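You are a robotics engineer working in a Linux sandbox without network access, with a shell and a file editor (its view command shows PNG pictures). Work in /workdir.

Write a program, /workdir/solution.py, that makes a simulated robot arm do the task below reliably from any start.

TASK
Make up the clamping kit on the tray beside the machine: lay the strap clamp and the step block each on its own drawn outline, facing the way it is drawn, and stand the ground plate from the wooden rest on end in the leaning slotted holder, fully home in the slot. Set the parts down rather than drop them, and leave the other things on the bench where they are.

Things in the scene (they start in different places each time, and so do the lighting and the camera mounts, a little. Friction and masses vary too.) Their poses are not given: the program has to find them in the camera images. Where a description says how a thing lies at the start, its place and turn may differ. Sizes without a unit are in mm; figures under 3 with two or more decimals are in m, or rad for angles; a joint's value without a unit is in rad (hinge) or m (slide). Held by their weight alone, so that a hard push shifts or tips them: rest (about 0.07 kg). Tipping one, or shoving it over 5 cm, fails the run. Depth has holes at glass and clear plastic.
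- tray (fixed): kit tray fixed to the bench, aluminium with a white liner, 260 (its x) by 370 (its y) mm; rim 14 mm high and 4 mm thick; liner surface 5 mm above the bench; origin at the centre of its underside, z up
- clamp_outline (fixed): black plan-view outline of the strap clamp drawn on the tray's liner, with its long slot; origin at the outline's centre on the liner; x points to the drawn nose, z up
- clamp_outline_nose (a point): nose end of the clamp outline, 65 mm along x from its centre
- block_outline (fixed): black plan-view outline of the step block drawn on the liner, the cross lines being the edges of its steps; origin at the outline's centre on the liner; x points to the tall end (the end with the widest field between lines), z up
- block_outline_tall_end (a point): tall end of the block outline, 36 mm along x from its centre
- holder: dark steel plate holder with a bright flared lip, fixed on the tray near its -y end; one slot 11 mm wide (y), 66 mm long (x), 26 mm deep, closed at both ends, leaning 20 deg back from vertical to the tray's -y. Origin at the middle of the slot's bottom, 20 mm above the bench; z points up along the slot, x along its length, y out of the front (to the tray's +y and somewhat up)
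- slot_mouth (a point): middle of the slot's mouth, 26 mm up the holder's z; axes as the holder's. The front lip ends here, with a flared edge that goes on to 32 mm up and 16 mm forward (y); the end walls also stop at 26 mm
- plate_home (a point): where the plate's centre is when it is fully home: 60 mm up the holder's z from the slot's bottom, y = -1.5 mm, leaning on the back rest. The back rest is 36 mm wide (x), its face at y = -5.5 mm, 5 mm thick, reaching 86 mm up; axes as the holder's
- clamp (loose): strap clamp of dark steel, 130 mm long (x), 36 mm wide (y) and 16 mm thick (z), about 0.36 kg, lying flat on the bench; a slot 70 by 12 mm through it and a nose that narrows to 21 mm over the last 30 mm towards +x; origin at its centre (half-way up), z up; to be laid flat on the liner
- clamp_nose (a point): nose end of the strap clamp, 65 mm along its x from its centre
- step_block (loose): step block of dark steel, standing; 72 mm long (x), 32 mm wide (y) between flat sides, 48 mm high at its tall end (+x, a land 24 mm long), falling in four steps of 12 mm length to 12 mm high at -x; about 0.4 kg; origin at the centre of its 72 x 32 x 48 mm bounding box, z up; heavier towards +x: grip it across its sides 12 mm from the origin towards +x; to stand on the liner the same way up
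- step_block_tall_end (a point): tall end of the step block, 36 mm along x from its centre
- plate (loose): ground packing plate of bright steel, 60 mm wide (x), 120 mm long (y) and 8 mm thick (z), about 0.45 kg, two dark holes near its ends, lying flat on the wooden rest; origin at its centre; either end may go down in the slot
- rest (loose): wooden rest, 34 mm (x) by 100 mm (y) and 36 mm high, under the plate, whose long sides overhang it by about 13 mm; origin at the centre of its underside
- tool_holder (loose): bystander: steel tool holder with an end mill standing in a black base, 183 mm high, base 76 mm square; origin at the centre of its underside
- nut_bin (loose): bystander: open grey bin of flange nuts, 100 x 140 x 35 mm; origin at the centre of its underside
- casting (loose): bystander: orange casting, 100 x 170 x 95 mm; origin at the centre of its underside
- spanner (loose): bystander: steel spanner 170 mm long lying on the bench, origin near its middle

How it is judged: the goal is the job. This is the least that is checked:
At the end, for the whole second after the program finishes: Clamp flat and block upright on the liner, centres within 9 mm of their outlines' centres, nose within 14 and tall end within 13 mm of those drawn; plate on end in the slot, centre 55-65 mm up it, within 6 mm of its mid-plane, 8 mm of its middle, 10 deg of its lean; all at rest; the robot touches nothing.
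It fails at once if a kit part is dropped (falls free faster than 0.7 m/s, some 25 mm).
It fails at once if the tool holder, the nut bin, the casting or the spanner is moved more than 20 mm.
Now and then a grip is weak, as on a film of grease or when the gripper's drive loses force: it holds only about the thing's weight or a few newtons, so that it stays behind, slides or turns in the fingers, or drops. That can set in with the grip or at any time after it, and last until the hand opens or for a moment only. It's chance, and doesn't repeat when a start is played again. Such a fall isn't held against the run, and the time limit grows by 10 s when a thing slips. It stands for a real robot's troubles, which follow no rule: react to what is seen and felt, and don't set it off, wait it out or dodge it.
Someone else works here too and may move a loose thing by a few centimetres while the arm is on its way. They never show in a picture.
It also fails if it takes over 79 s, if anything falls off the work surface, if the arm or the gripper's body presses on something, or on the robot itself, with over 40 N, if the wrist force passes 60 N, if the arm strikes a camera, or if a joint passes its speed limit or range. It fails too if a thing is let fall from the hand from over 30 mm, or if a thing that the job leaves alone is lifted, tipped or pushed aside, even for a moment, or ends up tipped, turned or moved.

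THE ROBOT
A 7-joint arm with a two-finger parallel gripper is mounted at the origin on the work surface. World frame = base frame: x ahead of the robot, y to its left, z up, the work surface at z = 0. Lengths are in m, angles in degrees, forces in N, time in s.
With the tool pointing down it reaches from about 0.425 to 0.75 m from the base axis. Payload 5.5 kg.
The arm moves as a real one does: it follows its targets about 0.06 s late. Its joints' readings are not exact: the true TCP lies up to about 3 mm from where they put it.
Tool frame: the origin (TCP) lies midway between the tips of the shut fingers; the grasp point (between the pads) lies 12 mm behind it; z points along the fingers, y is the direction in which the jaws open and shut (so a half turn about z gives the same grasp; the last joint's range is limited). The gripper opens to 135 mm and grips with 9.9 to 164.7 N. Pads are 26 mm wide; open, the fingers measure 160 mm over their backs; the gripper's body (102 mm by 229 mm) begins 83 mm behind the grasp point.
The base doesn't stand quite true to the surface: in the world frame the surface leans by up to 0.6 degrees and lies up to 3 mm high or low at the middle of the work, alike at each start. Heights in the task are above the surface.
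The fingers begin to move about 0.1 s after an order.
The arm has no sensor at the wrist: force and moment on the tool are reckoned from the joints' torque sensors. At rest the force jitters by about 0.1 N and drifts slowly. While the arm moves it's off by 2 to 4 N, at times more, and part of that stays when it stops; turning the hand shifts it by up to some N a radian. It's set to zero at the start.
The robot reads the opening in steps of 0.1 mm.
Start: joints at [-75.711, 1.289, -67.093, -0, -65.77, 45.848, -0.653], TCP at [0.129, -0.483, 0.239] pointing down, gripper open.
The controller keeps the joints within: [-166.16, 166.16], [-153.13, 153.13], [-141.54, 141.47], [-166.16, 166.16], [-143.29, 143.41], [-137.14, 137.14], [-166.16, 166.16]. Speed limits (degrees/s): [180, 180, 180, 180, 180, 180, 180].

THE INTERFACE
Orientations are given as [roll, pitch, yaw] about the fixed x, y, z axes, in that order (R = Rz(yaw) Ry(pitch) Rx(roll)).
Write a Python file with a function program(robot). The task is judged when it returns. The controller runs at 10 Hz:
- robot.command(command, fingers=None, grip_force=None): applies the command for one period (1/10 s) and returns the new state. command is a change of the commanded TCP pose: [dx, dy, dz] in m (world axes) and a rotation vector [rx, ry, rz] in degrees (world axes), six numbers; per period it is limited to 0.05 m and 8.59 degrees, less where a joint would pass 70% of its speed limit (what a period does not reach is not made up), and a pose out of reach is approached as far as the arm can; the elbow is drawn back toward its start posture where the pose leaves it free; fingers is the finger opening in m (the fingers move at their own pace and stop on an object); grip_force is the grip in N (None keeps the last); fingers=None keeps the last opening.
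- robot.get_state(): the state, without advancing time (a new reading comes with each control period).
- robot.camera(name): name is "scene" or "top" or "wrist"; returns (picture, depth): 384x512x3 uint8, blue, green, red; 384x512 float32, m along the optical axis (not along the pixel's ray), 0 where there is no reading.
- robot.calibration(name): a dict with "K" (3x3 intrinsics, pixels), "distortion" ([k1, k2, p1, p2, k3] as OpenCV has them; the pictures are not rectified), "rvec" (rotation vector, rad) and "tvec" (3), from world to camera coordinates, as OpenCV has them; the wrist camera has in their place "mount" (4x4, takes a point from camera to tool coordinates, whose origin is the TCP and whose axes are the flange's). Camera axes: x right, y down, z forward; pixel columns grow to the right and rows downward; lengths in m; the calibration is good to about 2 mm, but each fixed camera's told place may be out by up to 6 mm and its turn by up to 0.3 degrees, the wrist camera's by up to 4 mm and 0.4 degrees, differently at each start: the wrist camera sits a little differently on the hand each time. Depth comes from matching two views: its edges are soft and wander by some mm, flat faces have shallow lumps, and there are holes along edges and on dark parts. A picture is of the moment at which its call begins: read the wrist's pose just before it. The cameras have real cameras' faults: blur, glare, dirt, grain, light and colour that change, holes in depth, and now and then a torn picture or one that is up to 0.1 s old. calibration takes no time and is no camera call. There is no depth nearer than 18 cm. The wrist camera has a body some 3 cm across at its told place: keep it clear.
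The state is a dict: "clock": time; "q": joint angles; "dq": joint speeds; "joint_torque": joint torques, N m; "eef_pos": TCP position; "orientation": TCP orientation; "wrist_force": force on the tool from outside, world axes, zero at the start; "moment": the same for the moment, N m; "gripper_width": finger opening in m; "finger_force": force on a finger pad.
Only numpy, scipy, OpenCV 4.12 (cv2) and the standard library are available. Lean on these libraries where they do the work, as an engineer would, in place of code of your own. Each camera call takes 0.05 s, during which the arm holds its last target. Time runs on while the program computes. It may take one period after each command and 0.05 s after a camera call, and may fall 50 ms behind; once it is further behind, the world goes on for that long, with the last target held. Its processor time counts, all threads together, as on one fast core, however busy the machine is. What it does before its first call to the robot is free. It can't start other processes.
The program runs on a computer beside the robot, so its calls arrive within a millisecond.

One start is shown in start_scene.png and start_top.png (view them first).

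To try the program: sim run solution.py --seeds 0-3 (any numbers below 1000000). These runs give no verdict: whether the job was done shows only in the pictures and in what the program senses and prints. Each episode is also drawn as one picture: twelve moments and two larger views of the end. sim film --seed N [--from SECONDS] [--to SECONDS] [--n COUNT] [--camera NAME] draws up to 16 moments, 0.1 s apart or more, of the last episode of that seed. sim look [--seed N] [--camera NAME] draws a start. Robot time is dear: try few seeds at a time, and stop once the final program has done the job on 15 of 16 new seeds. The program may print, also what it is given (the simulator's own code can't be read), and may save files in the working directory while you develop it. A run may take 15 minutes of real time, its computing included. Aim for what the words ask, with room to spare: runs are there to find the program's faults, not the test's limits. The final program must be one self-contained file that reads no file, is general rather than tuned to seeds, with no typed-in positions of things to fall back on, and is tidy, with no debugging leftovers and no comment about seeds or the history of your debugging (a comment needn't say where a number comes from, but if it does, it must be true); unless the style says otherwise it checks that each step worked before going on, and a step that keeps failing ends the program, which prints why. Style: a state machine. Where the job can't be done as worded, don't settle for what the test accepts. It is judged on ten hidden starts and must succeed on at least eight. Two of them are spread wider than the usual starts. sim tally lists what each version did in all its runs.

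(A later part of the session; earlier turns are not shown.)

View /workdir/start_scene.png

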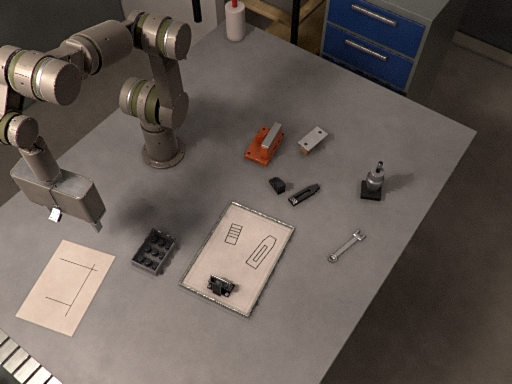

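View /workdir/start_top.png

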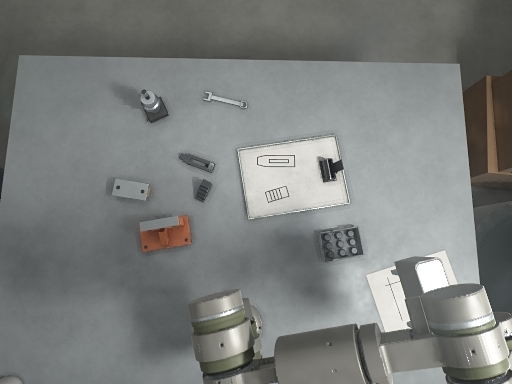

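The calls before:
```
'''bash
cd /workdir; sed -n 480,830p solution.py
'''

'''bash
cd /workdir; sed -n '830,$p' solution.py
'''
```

```text
        """Search the whole liner for an outline."""
        points = line_points(lines)
        reach = int(np.linalg.norm(points, axis=1).max() / 2) + 5
        small = cv2.GaussianBlur(self.ink, (0, 0), 1.7)[::2, ::2]
        small = cv2.copyMakeBorder(small, reach, reach, reach, reach, cv2.BORDER_CONSTANT)
        guesses = []
        for yaw in range(0, 360, 5):
            template = np.zeros((2 * reach + 1,) * 2, np.float32)
            x, y = np.rint(self._placed(points, (0, 0, yaw)) / 2 + reach).astype(int).T
            template[y, x] = 1
            template = cv2.GaussianBlur(template, (0, 0), 1.0) - cv2.GaussianBlur(template, (0, 0), 2.7)
            _, peak, _, spot = cv2.minMaxLoc(cv2.matchTemplate(small, template, cv2.TM_CCORR))
            guesses.append((peak, 2 * spot[0], 2 * spot[1], yaw))
        best = np.array(max(guesses)[1:], float)
        return self._refine(points, [best, best + [0, 0, 180]])

    def find_near(self, lines, T):
        """Find again an outline whose pose is known to within a few mm."""
        points, local = line_points(lines), inv(self.liner) @ T
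        starts = np.r_[local[:2, 3] / MM + self.HALF, heading(local)]
        starts = starts + np.mgrid[-6:7:2, -6:7:2, :1].reshape(3, -1).T
        return self._refine(points, [max(starts, key=lambda p: self._sample(self.ink, points, p).sum())])


class Obstacles:
    """Points of everything that stands on the bench, kept up to date by each view."""
    CELL = 3 * MM
    ORIGIN = np.array([-0.3, -1.0])
    SIZE = (480, 670)

    def __init__(self):
        self.points = np.zeros((0, 4))  # x, y, z and height above the bench
        self.tray = None
        self.maps = {}

    def _set(self, points):
        self.points, self.maps = points, {}

    def update(self, view, lowest=5.5 * MM):
        """Drop the points that the view sees through, and add those that it shows."""
        pixels, ranges = view.project(self.points[:, :3])
        free = cv2.erode(cv2.medianBlur(view.depth, 3), np.ones((3, 3)))
        free = ndimage.map_coordinates(free, pixels.T[::-1], order=0)
        kept = self.points[(ranges < NEAREST_DEPTH) | (free < ranges + 5 * MM)]
        new = view.solid & (view.height > lowest) & (view.height < 0.2)
        points = np.vstack([np.c_[view.points[new], view.height[new]], kept])
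        points = points[points[:, 3] - floor_height(self.tray, points) > 5.5 * MM]
        voxels = np.floor(points[:, :3] / self.CELL).astype(np.int64) @ [1 << 24, 1 << 12, 1]
        self._set(points[np.unique(voxels, return_index=True)[1]])

    def without(self, shape, T):
        others = Obstacles()
        others.tray = self.tray
        others.points = self.points[~shape.contains(apply(inv(T), self.points[:, :3]), 6 * MM)]
        return others

    def add(self, points, bench):
        self._set(np.vstack([self.points, np.c_[points, points[:, 2] - bench]]))

    def _cells(self, points):
        cells = ((points[:, :2] - self.ORIGIN) / self.CELL).astype(int)
        return cells[:, 0].clip(0, self.SIZE[0] - 1), cells[:, 1].clip(0, self.SIZE[1] - 1)

    def tall(self):
        """Which points are high up on the tool holder, the only tall thing off the tray."""
        return (self.points[:, 3] > 0.115) & (floor_height(self.tray, self.points, 0.03) == 0)

    def _map(self, margin):
        if 0 not in self.maps:
            # The thin end mill may not show in depth, so the tool holder gets its full height.
            top = self.points[:, 2] + self.tall() * np.maximum(0.185 - self.points[:, 3], 0)
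            self.maps[0] = np.full(self.SIZE, -1, np.float32)
            np.maximum.at(self.maps[0], self._cells(self.points), top.astype(np.float32))
        if margin not in self.maps:
            size = 2 * round(margin / self.CELL) + 1
            disc = cv2.getStructuringElement(cv2.MORPH_ELLIPSE, (size, size))
            self.maps[margin] = cv2.dilate(self.maps[0], disc)
        return self.maps[margin]

    def headroom(self, points, margin):
        """Least height of the points over whatever is within margin of them, seen from above."""
        return (points[:, 2] - self._map(margin)[self._cells(points)]).min()


# ------------------------------------------------------------------------------------ motion

def bend(T):
    """How far the arm is from stretched straight, as an angle in degrees."""
    wrist = T[:3, 3] - TOOL_LENGTH * T[:3, 2]
    return np.degrees(np.arccos(min(np.linalg.norm(wrist - SHOULDER) / ARM_LENGTH, 1)))


def last_joint(T):
    """The last joint's angle at a tool pose, from a fit of how the forearm slopes to the wrist."""
    wrist = T[:3, 3] - (TOOL_LENGTH + 0.02) * T[:3, 2] - SHOULDER
    slope = np.arctan2(wrist[2], np.hypot(*wrist[:2])) - np.radians(0.8 * bend(T) - 7.5)
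    forearm = np.r_[unit(wrist[:2]) * np.cos(slope), np.sin(slope)] @ T[:3, :3]
    return np.degrees(np.arctan2(forearm[1], -forearm[0]))


def tilt_and_spin(T):
    """Split a tool pose into its tilt from straight down and its spin, wound as the last joint is."""
    tilt = shortest_turn(-UP, T[:3, 2])
    yaw = heading(tilt.inv().as_matrix() @ T[:3, :3])
    joint = last_joint(T)
    return tilt.as_rotvec(), joint + (np.degrees(np.arctan2(T[1, 3], T[0, 3])) - yaw - joint) % 360 - 180


def tool_pose(position, spin=0.0, tilt=(0, 0, 0)):
    yaw = np.degrees(np.arctan2(position[1], position[0])) + 180 - spin
    down = Rotation.from_euler("xz", [180, yaw], degrees=True)
    return pose(position, (Rotation.from_rotvec(tilt) * down).as_matrix())


def reachable(T):
    """Whether the wrist is within the arm's comfortable span and the last joint within range."""
    wrist = T[:3, 3] - TOOL_LENGTH * T[:3, 2]
    return (np.hypot(*wrist[:2]) > 0.30 and bend(T) > 11 and angle_between(T[:3, 2], -UP) < 66
            and abs(last_joint(T)) < 154)


def eased(T, degrees):
    """The tool pose leaning so much less, with the TCP where it was."""
    tilt = shortest_turn(T[:3, 2], -UP)
    share = min(np.radians(degrees) / max(tilt.magnitude(), 1e-6), 1)
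    return pose(T[:3, 3], Rotation.from_rotvec(share * tilt.as_rotvec()).as_matrix() @ T[:3, :3])


def between(A, B, count):
    """Poses on the straight line from A to B that never turn the last joint past its range."""
    (tilt_a, spin_a), (tilt_b, spin_b) = tilt_and_spin(A), tilt_and_spin(B)
    return [tool_pose(A[:3, 3] + s * (B[:3, 3] - A[:3, 3]), spin_a + s * (spin_b - spin_a),
                      tilt_a + s * (tilt_b - tilt_a)) for s in np.linspace(0, 1, count)]


def upper_hull(values):
    """The lowest concave profile over evenly spaced values."""
    hull = []
    for i, v in enumerate(values):
        while len(hull) > 1 and ((v - values[hull[-2]]) * (hull[-1] - hull[-2])
                                 >= (values[hull[-1]] - values[hull[-2]]) * (i - hull[-2])):
            hull.pop()
        hull.append(i)
    return np.interp(np.arange(len(values)), hull, values[hull])


class Arm:
    """Moves the tool, and watches the force and the grip while it does."""

    def __init__(self, robot):
        self.robot = robot
        self.state = robot.get_state()
        self.target = self.tool
        self.opening, self.grip_force = MAX_OPENING, 30.0
        self.held_width = None
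        self.adrift = False  # whether the controller may have cut a command short

    @property
    def tool(self):
        rotation = Rotation.from_euler("xyz", self.state["orientation"], degrees=True)
        return pose(self.state["eef_pos"], rotation.as_matrix())

    @property
    def force(self):
        return np.array(self.state["wrist_force"])

    @property
    def width(self):
        return self.state["gripper_width"]

    def step(self, T=None):
        T = self.target if T is None else T
        spin = Rotation.from_matrix(T[:3, :3] @ self.target[:3, :3].T).as_rotvec(degrees=True)
        self.state = self.robot.command([*(T[:3, 3] - self.target[:3, 3]), *spin],
                                        fingers=self.opening, grip_force=self.grip_force)
        self.target = T
        self.adrift |= np.abs(self.state["dq"]).max() > 105 or bend(T) < 8
        if self.held_width is not None and self.width < self.held_width - 6 * MM:
            self.held_width = None
            raise Lost

    def settle(self):
        """Wait until the tool has stood still for a period, as a picture may be that old."""
        for i in range(8):
            before = self.tool
            self.step()
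            if near(before, self.tool, 0.7 * MM, 0.15) and (i > 3 or not self.adrift):
                break
        if not near(self.tool, self.target, *((1.5 * MM, 0.3) if self.adrift else (8 * MM, 2))):
            self.target = self.tool
        self.adrift = False

    def follow(self, path, speed):
        """Run along a list of poses with a trapezoid of speed."""
        ramp = 0.3 if self.held_width is None else 0.4
        positions = np.array([T[:3, 3] for T in path])
        rotations = Rotation.from_matrix([T[:3, :3] for T in path])
        turns = rotations[1:] * rotations[:-1].inv()
        spans = np.max([np.linalg.norm(np.diff(positions, axis=0), axis=1) / speed,
                        np.degrees(turns.magnitude()) / 72,
                        np.abs(np.diff([bend(T) for T in path])) / 28], axis=0)
        marks = np.r_[0, np.cumsum(spans + 1e-6)]
        count, pace = 0, np.zeros(1)
        while pace.sum() * DT < marks[-1]:
            count += 1
            middles = (np.arange(count) + 0.5) * DT
            pace = np.minimum(np.minimum(middles, middles[::-1]) / ramp, 1)
        forces = [self.force] * 2
        for mark in np.cumsum(pace) / pace.sum() * marks[-1]:
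            i = min(np.searchsorted(marks, mark) - 1, len(spans) - 1)
            s = (mark - marks[i]) / (marks[i + 1] - marks[i])
            rotation = Rotation.from_rotvec(s * turns[i].as_rotvec()) * rotations[i]
            self.step(pose(positions[i] + s * (positions[i + 1] - positions[i]), rotation.as_matrix()))
            forces.append(self.force)
            growth = np.linalg.norm(forces[-1]) - np.linalg.norm(forces[-3])
            if np.linalg.norm(forces[-1] - forces[-3]) > 18 and growth > 6:
                self.step(shifted(self.tool, 3 * MM * unit(forces[-1] - forces[-3])))
                raise Bump

    def move(self, T, speed=0.25):
        self.follow([self.target, T], speed)

    def feel(self, direction, distance, speed, unloaded=None):
        """Advance slowly, giving way sideways, until something resists; says whether it did."""
        unloaded = self.force if unloaded is None else unloaded
        count = max(int(np.ceil(distance / (speed * DT))), 1)
        give = np.zeros(3)
        for i in range(count + 1):
            self.step(shifted(self.target, direction * distance / count * (i < count) + give))
            push = self.force - unloaded
            resistance = -push @ direction
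            sideways = push + resistance * direction
            side = np.linalg.norm(sideways)
            give = sideways * max(1 - 4 / max(side, 1e-6), 0) * 0.05 * MM
            if resistance > 7 + 0.4 * side or np.linalg.norm(push) > 28:
                # The servo winds up against a stop, so the target is taken back to the tool.
                lead = (self.target[:3, 3] - self.tool[:3, 3]) @ direction
                self.step(shifted(self.target, give - direction * (lead + 0.3 * MM)))
                return True
        return False

    def set_fingers(self, opening):
        """Open or close, and wait until the fingers are there or have stopped on something."""
        self.opening, self.held_width = opening, None
        for i in range(15):
            before = self.width
            self.step()
            if abs(self.width - opening) < 2 * MM or (i > 1 and abs(self.width - before) < 0.3 * MM):
                break


class Eyes:
    """The cameras. The wrist camera's told place is corrected from where it sees the fingers."""

    def __init__(self, robot, arm):
        self.robot, self.arm = robot, arm
        self.told = {name: robot.calibration(name) for name in ("wrist", "top")}
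        self.mount = np.array(self.told["wrist"]["mount"], float)
        pixels = np.mgrid[:384, :512][::-1].transpose(1, 2, 0).reshape(-1, 1, 2).astype(np.float32)
        self.rays = {}
        for name, told in self.told.items():
            xy = cv2.undistortPoints(pixels, np.array(told["K"]), np.array(told["distortion"]))
            self.rays[name] = np.dstack([xy.reshape(384, 512, 2), np.ones((384, 512), np.float32)])

    def calibrate(self):
        """Shift the mount so that the pads are symmetric and their edges where they belong."""
        depth = self.robot.camera("wrist")[1]
        close = (depth > 0) & (depth < 0.22)
        x, y, z = apply(self.mount, self.rays["wrist"][close] * depth[close][:, None]).T
        beyond = np.abs(y) - self.arm.width / 2
        pads = (z < -12 * MM) & (np.abs(x) < 6 * MM) & (np.abs(beyond) < 6 * MM)
        left, right = pads & (y < 0), pads & (y > 0)
        if min(left.sum(), right.sum()) < 50:
            return False
        sideways = (np.median(y[left]) + np.median(y[right])) / 2
        beyond = np.abs(y - sideways) - self.arm.width / 2
        edges = (z < -12 * MM) & (x > 5 * MM) & (beyond > 4 * MM) & (beyond < 9 * MM)
        if edges.sum() < 50:
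            return False
        self.mount = shifted(self.mount, [12 * MM - np.median(x[edges]), -sideways, 0])
        return True

    def top(self):
        told = self.told["top"]
        picture, depth = self.robot.camera("top")
        camera = inv(pose(np.ravel(told["tvec"]), cv2.Rodrigues(np.array(told["rvec"]))[0]))
        points = cv2.transform(self.rays["top"] * depth[..., None], camera[:3])
        arm = cv2.dilate(((depth > 0) & (points[..., 2] > 0.21)).astype(np.uint8), np.ones((15, 15)))
        hidden = (arm > 0) | (np.hypot(points[..., 0], points[..., 1]) < 0.2)
        return View(picture, depth, np.array(told["K"]), self.rays["top"], camera, hidden)

    def wrist(self, tray):
        self.arm.settle()
        tool = self.arm.tool
        picture, depth = self.robot.camera("wrist")
        K = np.array(self.told["wrist"]["K"])
        hand = np.zeros(depth.shape, np.uint8)
        front = Shape(((-22, 22), (-115, 115), (-100, -95)))
        for corners in np.vstack([fingers(self.arm.width).corners, front.corners]).reshape(-1, 8, 3):
            pixels = apply(inv(self.mount), corners) @ K.T
            cv2.fillConvexPoly(hand, cv2.convexHull((pixels[:, :2] / pixels[:, 2:]).astype(np.int32)), 1)
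        hidden = cv2.dilate(hand, np.ones((13, 13))) > 0
        return View(picture, depth, K, self.rays["wrist"], tool @ self.mount, hidden, tray)


# ---------------------------------------------------------------------------- parts and grasps

@dataclass(eq=False)
class Part:
    name: str
    shape: Shape
    symmetries: list  # turns that leave the shape as it is
    grips: list  # (jaw axis, width, grasp point, cost) in the part's frame
    usual: list  # templates of how it lies at the start
    fallen: list  # templates of how it may lie after a fall
    lines: list = None  # its outline, if it goes on one
    goal: np.ndarray = None  # where it belongs, as last measured
    overview_goal: np.ndarray = None  # the same, as measured from above the tray
    pose: np.ndarray = None
    agreement: float = 0.0
    done: bool = False
    skin: np.ndarray = field(init=False)

    def __post_init__(self):
        self.skin = self.shape.skin(8 * MM)

    def standing_on(self, outline):
        return outline @ pose(-UP * self.shape.corners[:, 2].min())

    def nearest_goal(self, T):
        return min((self.goal @ S for S in self.symmetries), key=lambda G: gap(G, T)[1])


def make_parts():
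    def grips(axis, width, points):
        return [(axis, width * MM, np.array(point) * MM, cost) for point, cost in points]

    def fallen(shape, *ways):
        return [Template(shape, way, slack=6 * MM) for way in ways]

    flat = np.eye(4)
    block = Part("block", BLOCK, [flat],
                 grips(1, 32, [((12, 0, 11), 0), ((20, 0, 11), 0.8), ((4, 0, 4), 0.8)])
                 + grips(0, 72, [((0, 0, -18), 4)]),
                 [Template(BLOCK, flat)],
                 fallen(BLOCK, flat, turn("x", 90), turn("x", -90), turn("y", 90), turn("y", 12),
                        turn("y", -12), turn("x", 18), turn("x", -18)), BLOCK_LINES)
    clamp = Part("clamp", CLAMP, [flat, turn("x", 180)],
                 grips(1, 36, [((-2.5 + dx, 0, 0), abs(dx) / 12) for dx in (0, -12, 12, -24, 24)]),
                 [Template(CLAMP, flat)],
                 fallen(CLAMP, flat, *[turn("y", pitch) for pitch in (-22, -10, 10, 22)],
```

```text
                 fallen(CLAMP, flat, *[turn("y", pitch) for pitch in (-22, -10, 10, 22)],
                        turn("x", 22), turn("x", -22)), CLAMP_LINES)
    plate = Part("plate", PLATE, [flat] + [turn(axis, 180) for axis in "xyz"],
                 grips(0, 60, [((0, dy, 0), abs(dy) / 12) for dy in range(-40, 41, 10)]),
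                 [Template(PLATE, flat, support=40 * MM)],
                 fallen(PLATE, flat, *[turn("x", pitch) for pitch in (8, 17, 27, 38, 50, 62)],
                        turn("y", 14), turn("y", 28)))
    return [plate, block, clamp]


@dataclass
class Grasp:
    tool: np.ndarray
    axis: int
    width: float
    opening: float
    force: float
    goal: np.ndarray
    margin: float


LOOK_BACK = 0.09
MARGINS = ((18 * MM, 0.0), (12 * MM, 0.5), (6 * MM, 1.5), (3 * MM, 4.0), (0, 9.0))
TIP_CORNERS = np.array([[x, y, 0] for x in (-13 * MM, 13 * MM) for y in (-1, 1)])


def backed(T, distance=LOOK_BACK):
    """The pose drawn back along the fingers, less far where the arm would be overstretched."""
    while distance > 0.05 and not reachable(shifted(T, -distance * T[:3, 2])):
        distance -= 0.01
    return shifted(T, -distance * T[:3, 2])


def grasp_candidates(part, floor, spin_now):
    """Every (cost, pick pose, place pose, goal, grip) within the arm's reach."""
    underside = part.shape.bottom(part.goal)
    toppled = part.lines is not None and abs(part.pose[2, 2]) < 0.5
    for grip in part.grips:
        axis, width, point, grip_cost = grip
        if abs(part.pose[2, axis]) > 0.5:
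            continue
        tips = TIP_CORNERS * [1, width / 2 + 12 * MM, 1]
        for jaw in (part.pose[:3, axis], -part.pose[:3, axis]):
            down = unit(jaw * jaw[2] - UP)
            level = pose(apply(part.pose, point), np.c_[np.cross(jaw, down), jaw, down])
            for tilt in range(-60, 61, 10):
                pick = level @ turn("y", tilt) @ pose(UP * GRASP_DEPTH)
                pick = shifted(pick, -down * max(floor - apply(pick, tips)[:, 2].min(), 0))
                if not (reachable(pick) and reachable(backed(pick))):
                    continue
                for goal in (part.goal @ S for S in part.symmetries):
                    place = goal @ inv(part.pose) @ pick
                    if place[2, 2] > -0.1:
                        continue
                    if part.lines is None:
                        # The camera must face the front of the holder, the fingers clear its mouth.
                        front = part.goal[:3, 2]
                        if (place[:3, 0] @ front < 0.2 or place[:3, 2] @ front > -0.3
                                or apply(inv(part.goal) @ place, tips)[:, 1].max() > 24 * MM):
                            continue
                    else:
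                        raise_by = max(underside - apply(place, tips)[:, 2].min(), 0)
                        place = shifted(place, UP * raise_by)
                    final = part.pose @ inv(goal) @ place
                    if toppled and not reachable(place):
                        # Let go nearly upright, it rocks onto its base and can be placed afresh.
                        place = eased(place, 25)
                    if not reachable(place):
                        continue
                    spins = last_joint(final), last_joint(place)
                    tilts = np.array([tilt, angle_between(place[:3, 2], -UP)])
                    cost = (grip_cost + np.sum((tilts / 35) ** 2) + max(24 - bend(pick), 0) / 8
                            + (abs(spins[0] - spin_now) + abs(spins[1] - spins[0])) / 150)
                    yield cost, final, place, goal, grip


def plan_grasp(part, obstacles, floor, spin_now, favourite=None):
    """The grasp that best trades clearance against tilt, off-centre hold and travel, or None."""
    others = obstacles.without(part.shape, part.pose)
    best, best_cost, hands = None, np.inf, {}
    candidates = [(cost - 1.2 * (favourite is not None and near(pick, favourite, 6 * MM, 6)), pick, *rest)
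                  for cost, pick, *rest in grasp_candidates(part, floor, spin_now)]
    for cost, pick, place, goal, grip in sorted(candidates, key=lambda c: c[0]):
        if cost >= best_cost:
            break
        axis, width, _, grip_cost = grip
        for spare, spare_cost in ((24 * MM, 0.0), (12 * MM, 0.8)):
            opening = width + spare
            if opening not in hands:
                hands[opening] = hand_points(opening)
            body = apply(pick, HAND_BODY.corners)
            swept = np.vstack([apply(backed(pick, s * LOOK_BACK), hands[opening])
                               for s in (0, 0.3, 0.65, 1)] + [apply(place, HAND_BODY_POINTS)])
            for margin, margin_cost in MARGINS:
                if cost + spare_cost + margin_cost >= best_cost or body[:, 2].min() < floor + 15 * MM:
                    break
                if others.headroom(swept, margin) > margin / 2:
                    best_cost = cost + spare_cost + margin_cost
                    force = 28 + 14 * min(grip_cost, 3)
                    best = Grasp(pick, axis, width, opening, force, goal, margin)
                    break
    return best


# ------------------------------------------------------------------------------------ the job

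class Job:
    """The state machine: each state is a method that acts, checks and names the next state."""
    GOOD_FIT = 0.72
    PATIENCE = 4
    HOVER = 20 * MM
    CLEARANCE = 18 * MM
    BEFORE_SLOT = (0, 25 * MM, 58 * MM)
    LATE = 62.0  # from this time on, small errors are not worth another pick
    BEARINGS = (-32, -4, 18, 38)  # directions from the base that cover the arm's reach
    RADII = (0.56, 0.47, 0.63)  # one sweep along the bearings for each, as long as needed

    def __init__(self, robot, parts, holder_template):
        self.arm = Arm(robot)
        self.eyes = Eyes(robot, self.arm)
        self.parts, self.holder_template = parts, holder_template
        self.plate = next(part for part in parts if part.lines is None)
        self.obstacles = Obstacles()
        self.stations, self.radii = [], list(self.RADII)
        self.setbacks = {}
        self.tray = self.holder = self.view = self.overview = self.overview_holder = None
        self.part = self.grasp = self.in_hand = self.lost_at = None

    def run(self):
        state = self.calibrate
        while state is not None:
            try:
                state = state()
            except Lost:
                self.setback("the part slipped out of the fingers")
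                state = self.give_way
            except Bump:
                self.setback("the hand bumped into something")
                state = self.give_way

    def say(self, text):
        print(f"{self.arm.state['clock']:5.1f} s  {text}")

    def setback(self, what):
        """Count a step that did not work; too many of one kind end the job."""
        what = what if self.part is None else f"{self.part.name}: {what}"
        self.setbacks[what] = self.setbacks.get(what, 0) + 1
        self.say(what)
        if self.setbacks[what] > self.PATIENCE:
            raise Failure(f"{what}, {self.setbacks[what]} times")

    # Helpers shared by the states.

    def look(self):
        self.view = self.eyes.wrist(self.tray)
        if self.in_hand is None:
            self.obstacles.update(self.view)
        return self.view

    def floor_under(self, T):
        return self.view.on_bench(T[:2, 3])[2, 3] + floor_height(self.tray, T[None, :3, 3])[0]

    def moving_points(self):
        """Points of the hand and of what it holds, in the tool frame."""
        points = hand_points(max(self.arm.width, self.arm.opening))
        if self.in_hand is None:
            return points
        return np.vstack([points, apply(self.in_hand, self.part.skin)])

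    def rise_needed(self, T, points):
        points = apply(T, points)
        return max(self.CLEARANCE - min(self.obstacles.headroom(points, self.CLEARANCE), points[:, 2].min()), 0)

    def travel(self, goal, opening=None):
        """Go to a pose, as low as the things on the way allow."""
        arm = self.arm
        if opening is not None:
            rise = self.rise_needed(arm.target, hand_points(opening))
            if opening > arm.width + 3 * MM and rise > 10 * MM:
                arm.move(shifted(arm.target, UP * rise))
            arm.opening = opening
        points = self.moving_points()
        distance, angle = gap(arm.target, goal)
        path = between(arm.target, goal, int(max(distance / 0.02, angle / 6)) + 3)
        heights = np.array([T[2, 3] for T in path])
        safe = upper_hull(heights + [self.rise_needed(T, points) for T in path])
        path = [shifted(T, UP * rise) for T, rise in zip(path, safe - heights)]
        arm.follow([arm.target, *path, goal], 0.42 if self.in_hand is None else 0.24)

    def look_from_above(self, spot, height, spin=0.0):
        """Look at a spot with open fingers, leaning outwards if it is too far to stand over."""
        outward = unit(np.r_[spot[:2], 0])
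        wanted = np.hypot(*spot[:2]) + 0.055 - 0.1 * height
        reach = np.clip(wanted, 0.42, 0.76 - 0.4 * height)
        lean = np.arctan2(max(wanted - reach, 0), height - min(spot[2], height / 3))
        self.travel(tool_pose(outward * reach + UP * height, spin, lean * np.cross(outward, UP)), MAX_OPENING)
        return self.look()

    def next_station(self, sought):
        """Look from the next place of the sweep over the bench."""
        if not self.stations:
            if not self.radii:
                raise Failure(f"the {sought} does not show anywhere on the bench")
            radius = self.radii.pop(0)
            self.stations = [apply(turn("z", bearing), np.array([radius, 0, 0.38 - max(radius - 0.6, 0)]))
                             for bearing in self.BEARINGS]
            if self.arm.target[1, 3] > 0:
                self.stations.reverse()
        self.travel(tool_pose(self.stations.pop(0)), MAX_OPENING)
        return self.look()

    def refit(self, part, view):
        """Confirm a part near where it was last seen, or find it nearby; says whether it was."""
        lying_flat = np.abs(part.pose[2, :3]).max() > np.cos(np.radians(2))
        freedoms = [0, 1, 2, 5] if lying_flat else list(range(6))
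        T, agreement = fit(view, part.shape, part.pose, freedoms, scenery=[(HOLDER, self.holder)])
        if agreement < 0.95 or not near(T, part.pose, 6 * MM, 6):
            other = locate(view, part.usual, part.pose[:3, 3], 0.15)
            if other[1] > agreement:
                T, agreement = other
        if agreement >= self.GOOD_FIT:
            part.pose, part.agreement = T, agreement
        return agreement >= self.GOOD_FIT

    def replan(self, favourite=None):
        spin = last_joint(self.arm.target)
        return plan_grasp(self.part, self.obstacles, self.floor_under(self.part.pose), spin, favourite)

    def refit_holder(self, view, scenery=()):
        """Measure the holder afresh, standing square on the tray; says whether that worked."""
        base = self.holder @ inv(HOLDER_ON_BENCH)
        start = view.on_bench(base[:2, 3], heading(self.tray)) @ HOLDER_ON_BENCH
        T, agreement = fit(view, HOLDER, start, [0, 1], rounds=15, scenery=scenery)
        if agreement < self.GOOD_FIT or not near(T, start, 12 * MM, 1):
            return False
        self.holder = T
        self.plate.goal = T @ pose(UP * 60 * MM) @ turn("x", -90)
        return True

    def check_hold(self):
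        """Measure how the part sits in the fingers; returns how far it has shifted and turned."""
        view, tool, part = self.look(), self.arm.tool, self.part
        freedoms = [0, 2, 4]
        T, agreement = fit(view, part.shape, tool @ self.in_hand, freedoms, tool[:3, :3])
        if agreement < 0.8:
            pads = pose(-UP * GRASP_DEPTH)
            starts = [shifted(tool @ pads @ turn("y", angle) @ inv(pads) @ self.in_hand, -UP * sag)
                      for angle in range(-90, 91, 10) for sag in (0, 8 * MM, 16 * MM)]
            trials = [fit(view, part.shape, start, freedoms, tool[:3, :3], 1) for start in starts]
            for start, _ in sorted(trials, key=lambda trial: -trial[1])[:3]:
                other = fit(view, part.shape, start, freedoms, tool[:3, :3], 15)
                if other[1] > agreement + 0.05:
                    T, agreement = other
        if agreement < 0.6:
            self.say(f"{part.name}: cannot make it out in the fingers")
            return 0.0, 0.0
        change = gap(self.in_hand, inv(tool) @ T)
        self.in_hand = inv(tool) @ T
        return change

    def tool_for(self, T):
        return T @ inv(self.in_hand)

    def over_goal(self, height):
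        """The tool pose that holds the part over its outline, level if the hand can lean that far."""
        goal = self.grasp.goal
        for ease in range(0, 91, 5):
            T = eased(self.tool_for(goal), ease)
            T = shifted(T, (goal - T @ self.in_hand)[:3, 3])
            if reachable(T) and self.obstacles.headroom(apply(T, HAND_BODY_POINTS), 3 * MM) > 0:
                break
        sag = self.part.shape.bottom(goal) - self.part.shape.bottom(T @ self.in_hand)
        return shifted(T, UP * (height + sag))

    def lower_onto(self, resting):
        """Lower the held part towards a resting pose until it is felt to stand; says whether it was."""
        arm, shape = self.arm, self.part.shape
        held = arm.target @ self.in_hand
        free = min(shape.bottom(held), fingers(arm.width).bottom(arm.target)) - shape.bottom(resting)
        quick = max(free - 4 * MM, 0)
        if quick > 0:
            arm.move(shifted(arm.target, -UP * quick), 0.04)
        return arm.feel(-UP, max(held[2, 3] - resting[2, 3] - quick, 0) + 4 * MM, 0.012)

    def let_go(self):
        arm, part = self.arm, self.part
        part.pose = arm.tool @ self.in_hand
        arm.set_fingers(self.grasp.opening)
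        self.in_hand = None
        self.obstacles.add(apply(part.pose, part.skin), self.view.on_bench(part.pose[:2, 3])[2, 3])

    def plate_at(self, *offset):
        """The tool pose that holds the plate at an offset from home, in the holder's axes."""
        return self.tool_for(shifted(self.grasp.goal, self.holder[:3, :3] @ offset))

    def is_placed(self, part, tolerance=4 * MM):
        """Whether a part is where it belongs; reports how well if it is anywhere near."""
        goal = part.nearest_goal(part.pose)
        if not near(part.pose, goal, 30 * MM, 30):
            return False
        angle = gap(part.pose, goal)[1]
        if self.arm.state["clock"] > self.LATE:
            tolerance = max(tolerance, 6 * MM)
        if part is self.plate:
            x, y, z = (part.pose - goal)[:3, 3] @ self.holder[:3, :3]
            self.say(f"plate is {x / MM:.1f} along, {y / MM:.1f} across, {z / MM:.1f} mm up the slot "
                     f"and {angle:.1f} deg from home")
            return max(abs(x) - 2 * MM, abs(y), z) < tolerance and angle < 8
        distance = np.linalg.norm((part.pose - goal)[:2, 3])
        self.say(f"{part.name} is {distance / MM:.1f} mm and {angle:.1f} deg from its outline")
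        return distance < tolerance and angle < 4.5

    # States.

    def calibrate(self):
        if not self.eyes.calibrate():
            self.setback("the wrist camera does not show the fingers")
            return self.calibrate
        self.obstacles.update(self.eyes.top(), lowest=30 * MM)
        return self.find_holder

    def find_holder(self):
        self.holder, agreement = locate(self.next_station("holder"), [self.holder_template])
        return self.read_tray if agreement > 0.8 else self.find_holder

    def read_tray(self):
        """Measure tray, holder and outlines in one picture; each further try is from another angle."""
        trouble = "the tray and its outlines cannot be read"
        tries = self.setbacks.get(trouble, 0)
        middle = (self.holder @ inv(HOLDER_ON_BENCH) @ inv(HOLDER_ON_TRAY))[:3, 3]
        view = self.look_from_above(middle, 0.27 + 0.025 * tries, (0, -20, 20, -35, 35)[tries])
        self.tray = self.obstacles.tray = find_tray(view, self.holder)
        if self.tray is not None and self.refit_holder(self.look()):
            drawing, readings = Drawing(self.view, self.tray), []
            for part in self.parts:
                if part.lines is not None:
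                    outline, inked = drawing.find(part.lines)
                    part.goal = part.standing_on(outline)
                    readings.append(inked)
                part.overview_goal = part.goal
            if min(readings) > 0.85 - 0.05 * tries:
                self.overview, self.overview_holder = self.arm.target, self.holder
                self.stations = [spot for spot in self.stations
                                 if angle_between(unit(spot[:2]), unit(self.tray[:2, 3])) > 20]
                return self.survey
        self.setback(trouble)
        return self.read_tray

    def survey(self):
        """Look along the rest of the bench for the parts, and closely at anything tall."""
        missing = [part.name for part in self.parts if part.pose is None]
        first_sweep = len(self.radii) == len(self.RADII) - 1
        if missing or (self.stations and first_sweep):
            view = self.next_station(" and the ".join(missing))
            for part in self.parts:
                if part.agreement < 0.95:
                    T, agreement = locate(view, part.usual)
                    if agreement > max(part.agreement, self.GOOD_FIT):
                        part.pose, part.agreement = T, agreement
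            return self.survey
        tall = self.obstacles.points[self.obstacles.tall(), :3]
        if len(tall):
            self.look_from_above(np.median(tall, axis=0), 0.33)
        return self.choose

    def choose(self):
        """Take the first part that can be gripped with room to spare, else the least cramped."""
        plans = []
        for self.part in (part for part in self.parts if not part.done):
            self.grasp = self.replan()
            if self.grasp is not None:
                if self.grasp.margin >= 12 * MM:
                    return self.approach
                plans.append((self.part, self.grasp))
        if plans:
            self.part, self.grasp = max(plans, key=lambda plan: plan[1].margin)
            return self.approach
        if all(part.done for part in self.parts):
            return self.inspect
        self.setback("no grasp is clear and within reach")
        self.lost_at = self.part.pose[:3, 3]
        return self.search

    def approach(self):
        """Look at the part from a little way off, until the grasp needs no further change."""
        arm, part = self.arm, self.part
        for _ in range(self.PATIENCE):
            before = part.pose
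            self.travel(backed(self.grasp.tool), self.grasp.opening)
            if not self.refit(part, self.look()):
                self.setback("it is not where it was seen")
                self.lost_at = part.pose[:3, 3]
                return self.search
            part.done = self.is_placed(part)
            self.grasp = self.replan(shifted(self.grasp.tool, (part.pose - before)[:3, 3]))
            if part.done or self.grasp is None:
                return self.choose
            if near(arm.target, backed(self.grasp.tool), 15 * MM, 8):
                return self.close_in
        self.setback("the grasp keeps changing")
        return self.approach

    def close_in(self):
        """Stop with the fingertips just over the part, and make sure that it is still there."""
        arm, part = self.arm, self.part
        arm.opening, arm.grip_force = self.grasp.opening, self.grasp.force
        tool, before = self.grasp.tool, part.pose
        sunk = part.shape.top(before) - fingers(0).bottom(tool)
        arm.move(backed(tool, min((sunk + 10 * MM) / -tool[2, 2], LOOK_BACK)))
        if not self.refit(part, self.look()) or not near(part.pose, before, 4 * MM, 4):
            self.setback("it moved as the hand came near")
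            return self.approach
        self.grasp.tool = shifted(tool, (part.pose - before)[:3, 3])
        return self.grip

    def grip(self):
        arm, part, grasp = self.arm, self.part, self.grasp
        floor = self.floor_under(part.pose)
        spare = fingers(grasp.opening).bottom(grasp.tool) - floor
        if spare > 6 * MM:
            arm.move(grasp.tool, 0.1)
        else:
            # Little of the part stands above the fingertips, so they feel for the surface first.
            arm.move(shifted(grasp.tool, UP * (4 * MM - spare)), 0.1)
            if arm.feel(-UP, 13 * MM, 0.014):
                arm.step(shifted(arm.target, UP * 1.2 * MM))
        arm.set_fingers(0.0)
        if abs(arm.width - grasp.width) > 4 * MM:
            self.setback("the fingers did not close on its sides")
            arm.set_fingers(grasp.opening)
            self.lost_at = part.pose[:3, 3]
            return self.search
        arm.held_width = arm.width
        # The jaws centre the part and square it up.
        held = inv(arm.tool) @ part.pose
        side = held[:3, grasp.axis]
        square = shortest_turn(side, np.array([0, np.sign(side[1]), 0])).as_matrix()
        self.in_hand = pose(held[:3, 3] * [1, 0, 1], square @ held[:3, :3])
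        self.obstacles = self.obstacles.without(part.shape, part.pose)
        if part.shape.bottom(part.pose) > floor + 25 * MM:
            # It lies on the rest, which it hides.
            self.obstacles.add(apply(part.pose, part.skin) - UP * 8 * MM, floor)
        return self.lift

    def lift(self):
        """Raise the part a little, and see whether it came along."""
        arm, part = self.arm, self.part
        in_slot = part is self.plate and near(part.pose, part.nearest_goal(part.pose), 30 * MM, 20)
        arm.move(shifted(arm.target, self.holder[:3, 2] * 40 * MM if in_slot else UP * self.HOVER), 0.1)
        distance, angle = self.check_hold()
        if (distance > 4 * MM or angle > 5) and not in_slot:
            self.setback("it slides in the fingers")
            return self.put_back
        return self.carry

    def put_back(self):
        """Lower a sliding part where it came from, so as to grip it afresh."""
        self.lower_onto(self.part.pose)
        self.let_go()
        return self.approach

    def carry(self):
        """Take the part to where the camera sees both it and the place it is to go."""
        goal = self.grasp.goal
        if self.part is self.plate:
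            self.travel(self.plate_at(*self.BEFORE_SLOT))
            return self.insert
        above = self.over_goal(30 * MM)
        behind, aside = -45 * MM * unit(above[:3, 0] * [1, 1, 0]), 70 * MM * unit(above[:3, 1] * [1, 1, 0])
        options = [shifted(above, behind + aside), shifted(above, behind - aside)]
        options = [shifted(T, UP * self.rise_needed(T, self.moving_points())) for T in options]
        self.travel(min(options, key=lambda T: 10 * T[2, 3] + gap(T, self.arm.target)[0] + (not reachable(T))))
        return self.aim

    def aim(self):
        """Read the outline again from close by, which takes the arm's own errors out."""
        part = self.part
        self.check_hold()
        outline, inked = Drawing(self.view, self.tray).find_near(part.lines, part.overview_goal)
        if inked > 0.85 and near(part.standing_on(outline), part.overview_goal, 12 * MM, 3):
            part.goal = part.standing_on(outline)
        else:
            self.say(f"{part.name}: its outline is unclear from here, so the first reading stands")
        self.grasp.goal = part.nearest_goal(self.grasp.goal)
        self.travel(self.over_goal(self.HOVER))
        return self.set_down

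    def set_down(self):
        arm, part = self.arm, self.part
        self.check_hold()
        above = self.over_goal(self.HOVER)
        if near(arm.target, above, 4 * MM, 3):
            arm.step(above)
        else:
            self.travel(above)
        if not self.lower_onto(self.grasp.goal):
            self.check_hold()
            if part.shape.bottom(arm.tool @ self.in_hand) > self.floor_under(part.goal) + 3 * MM:
                self.setback("it was not felt to touch the liner")
                return self.set_down
        return self.release

    def insert(self):
        """Measure plate and holder in one picture, then slide the plate down the slot."""
        arm, part = self.arm, self.part
        self.check_hold()
        if not self.refit_holder(self.view, [(PLATE, arm.tool @ self.in_hand)]):
            self.say("the holder is unclear from here, so the first reading stands")
        self.grasp.goal = part.nearest_goal(self.grasp.goal)
        slot = self.holder[:3, 2]
        if not near(self.plate_at(0, 0, 0), arm.target, 0.1, 6):
            self.setback("it has turned in the fingers")
            return self.carry
        # Aim a little to the front, where the flare guides, and to either side on further tries.
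        tries = self.setbacks.get("plate: it catches on its way into the slot", 0)
        along = (0, 0, 2 * MM, -2 * MM, 0)[tries]
        arm.move(self.plate_at(along, 4 * MM, 42 * MM), 0.1)
        arm.step()
        unloaded = arm.force
        arm.move(self.plate_at(along, 1 * MM, 33 * MM), 0.025)
        for distance, speed in ((12 * MM, 0.015), (17 * MM, 0.022), (9 * MM, 0.012)):
            if arm.feel(-slot, distance, speed, unloaded):
                break
        if (arm.tool - self.plate_at(0, 0, 0))[:3, 3] @ slot < 6 * MM:
            return self.release
        self.setback("it catches on its way into the slot")
        arm.move(self.plate_at(0, 2 * MM, 55 * MM), 0.06)
        arm.move(self.plate_at(*self.BEFORE_SLOT), 0.1)
        return self.insert

    def release(self):
        arm, part = self.arm, self.part
        self.let_go()
        # Draw back to where the camera has the whole part in view.
        away = backed(shifted(arm.target, self.holder[:3, 2] * 40 * MM * (part is self.plate)))
        others = self.obstacles.without(part.shape, part.pose)
        if others.headroom(apply(away, hand_points(arm.width)), 6 * MM) < 5 * MM:
            away = shifted(arm.target, UP * LOOK_BACK)
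        arm.move(away)
        return self.verify

    def verify(self):
        part = self.part
        if not self.refit(part, self.look()):
            self.setback("it is not where it was set down")
            self.lost_at = part.pose[:3, 3]
            return self.search
        part.done = self.is_placed(part)
        if not part.done:
            self.setback("it is not well placed")
        return self.choose

    def give_way(self):
        """After a slip or a bump: rise clear, and go on with the part or go and look for it."""
        arm = self.arm
        holding = arm.held_width is not None
        self.lost_at = arm.tool[:3, 3]
        if not holding:
            self.in_hand, arm.opening = None, arm.width
        arm.move(shifted(arm.target, UP * (25 * MM if holding else 70 * MM)), 0.15)
        if holding:
            self.check_hold()
            return self.carry
        if self.part is None:
            raise Failure("the hand bumped into something while looking over the bench")
        if self.grasp is not None and np.linalg.norm(self.lost_at - self.grasp.tool[:3, 3]) < 0.05:
            return self.approach
        return self.search

    def search(self):
        """Find a part that has fallen or been moved, however it lies."""
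        part = self.part
        spin_now = np.clip(last_joint(self.arm.target), -90, 90)
        for height, spin in ((0.2, spin_now), (0.36, 0.0), (0.28, 70.0), (0.28, -70.0)):
            view = self.look_from_above(self.lost_at, height, spin)
            scenery = [(HOLDER, self.holder)]
            T, agreement = fit(view, part.shape, part.goal, list(range(6)), scenery=scenery)
            if agreement < 0.9:
                T, agreement = max((T, agreement), locate(view, part.usual + part.fallen, self.lost_at,
                                                          0.1 + height, range(6), 5), key=lambda r: r[1])
            if agreement > self.GOOD_FIT + 0.1 * (spin == spin_now):
                part.pose, part.agreement = T, agreement
                part.done = self.is_placed(part)
                return self.choose
        raise Failure(f"the {part.name} cannot be found")

    def inspect(self):
        """Check the whole kit from the pose in which the tray was read, so that errors cancel."""
        if self.arm.state["clock"] < self.LATE + 10:
            self.travel(self.overview, MAX_OPENING)
            view, self.holder = self.look(), self.overview_holder
            for part in self.parts:
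                self.part, part.goal = part, part.overview_goal
                part.pose = part.nearest_goal(part.pose)
                looked_closer = f"{part.name}: it seems out of place" in self.setbacks
                if not (looked_closer or self.refit(part, view) and self.is_placed(part, 6 * MM)):
                    self.setback("it seems out of place")
                    part.done, self.lost_at = False, part.pose[:3, 3]
                    return self.search
        self.say("the kit is complete")
        return None


def program(robot):
    parts = make_parts()
    holder_template = Template(HOLDER, HOLDER_ON_BENCH, support=0.0, slack=4 * MM)
    try:
        Job(robot, parts, holder_template).run()
    except Failure as failure:
        print(f"Giving up: {failure}")
```

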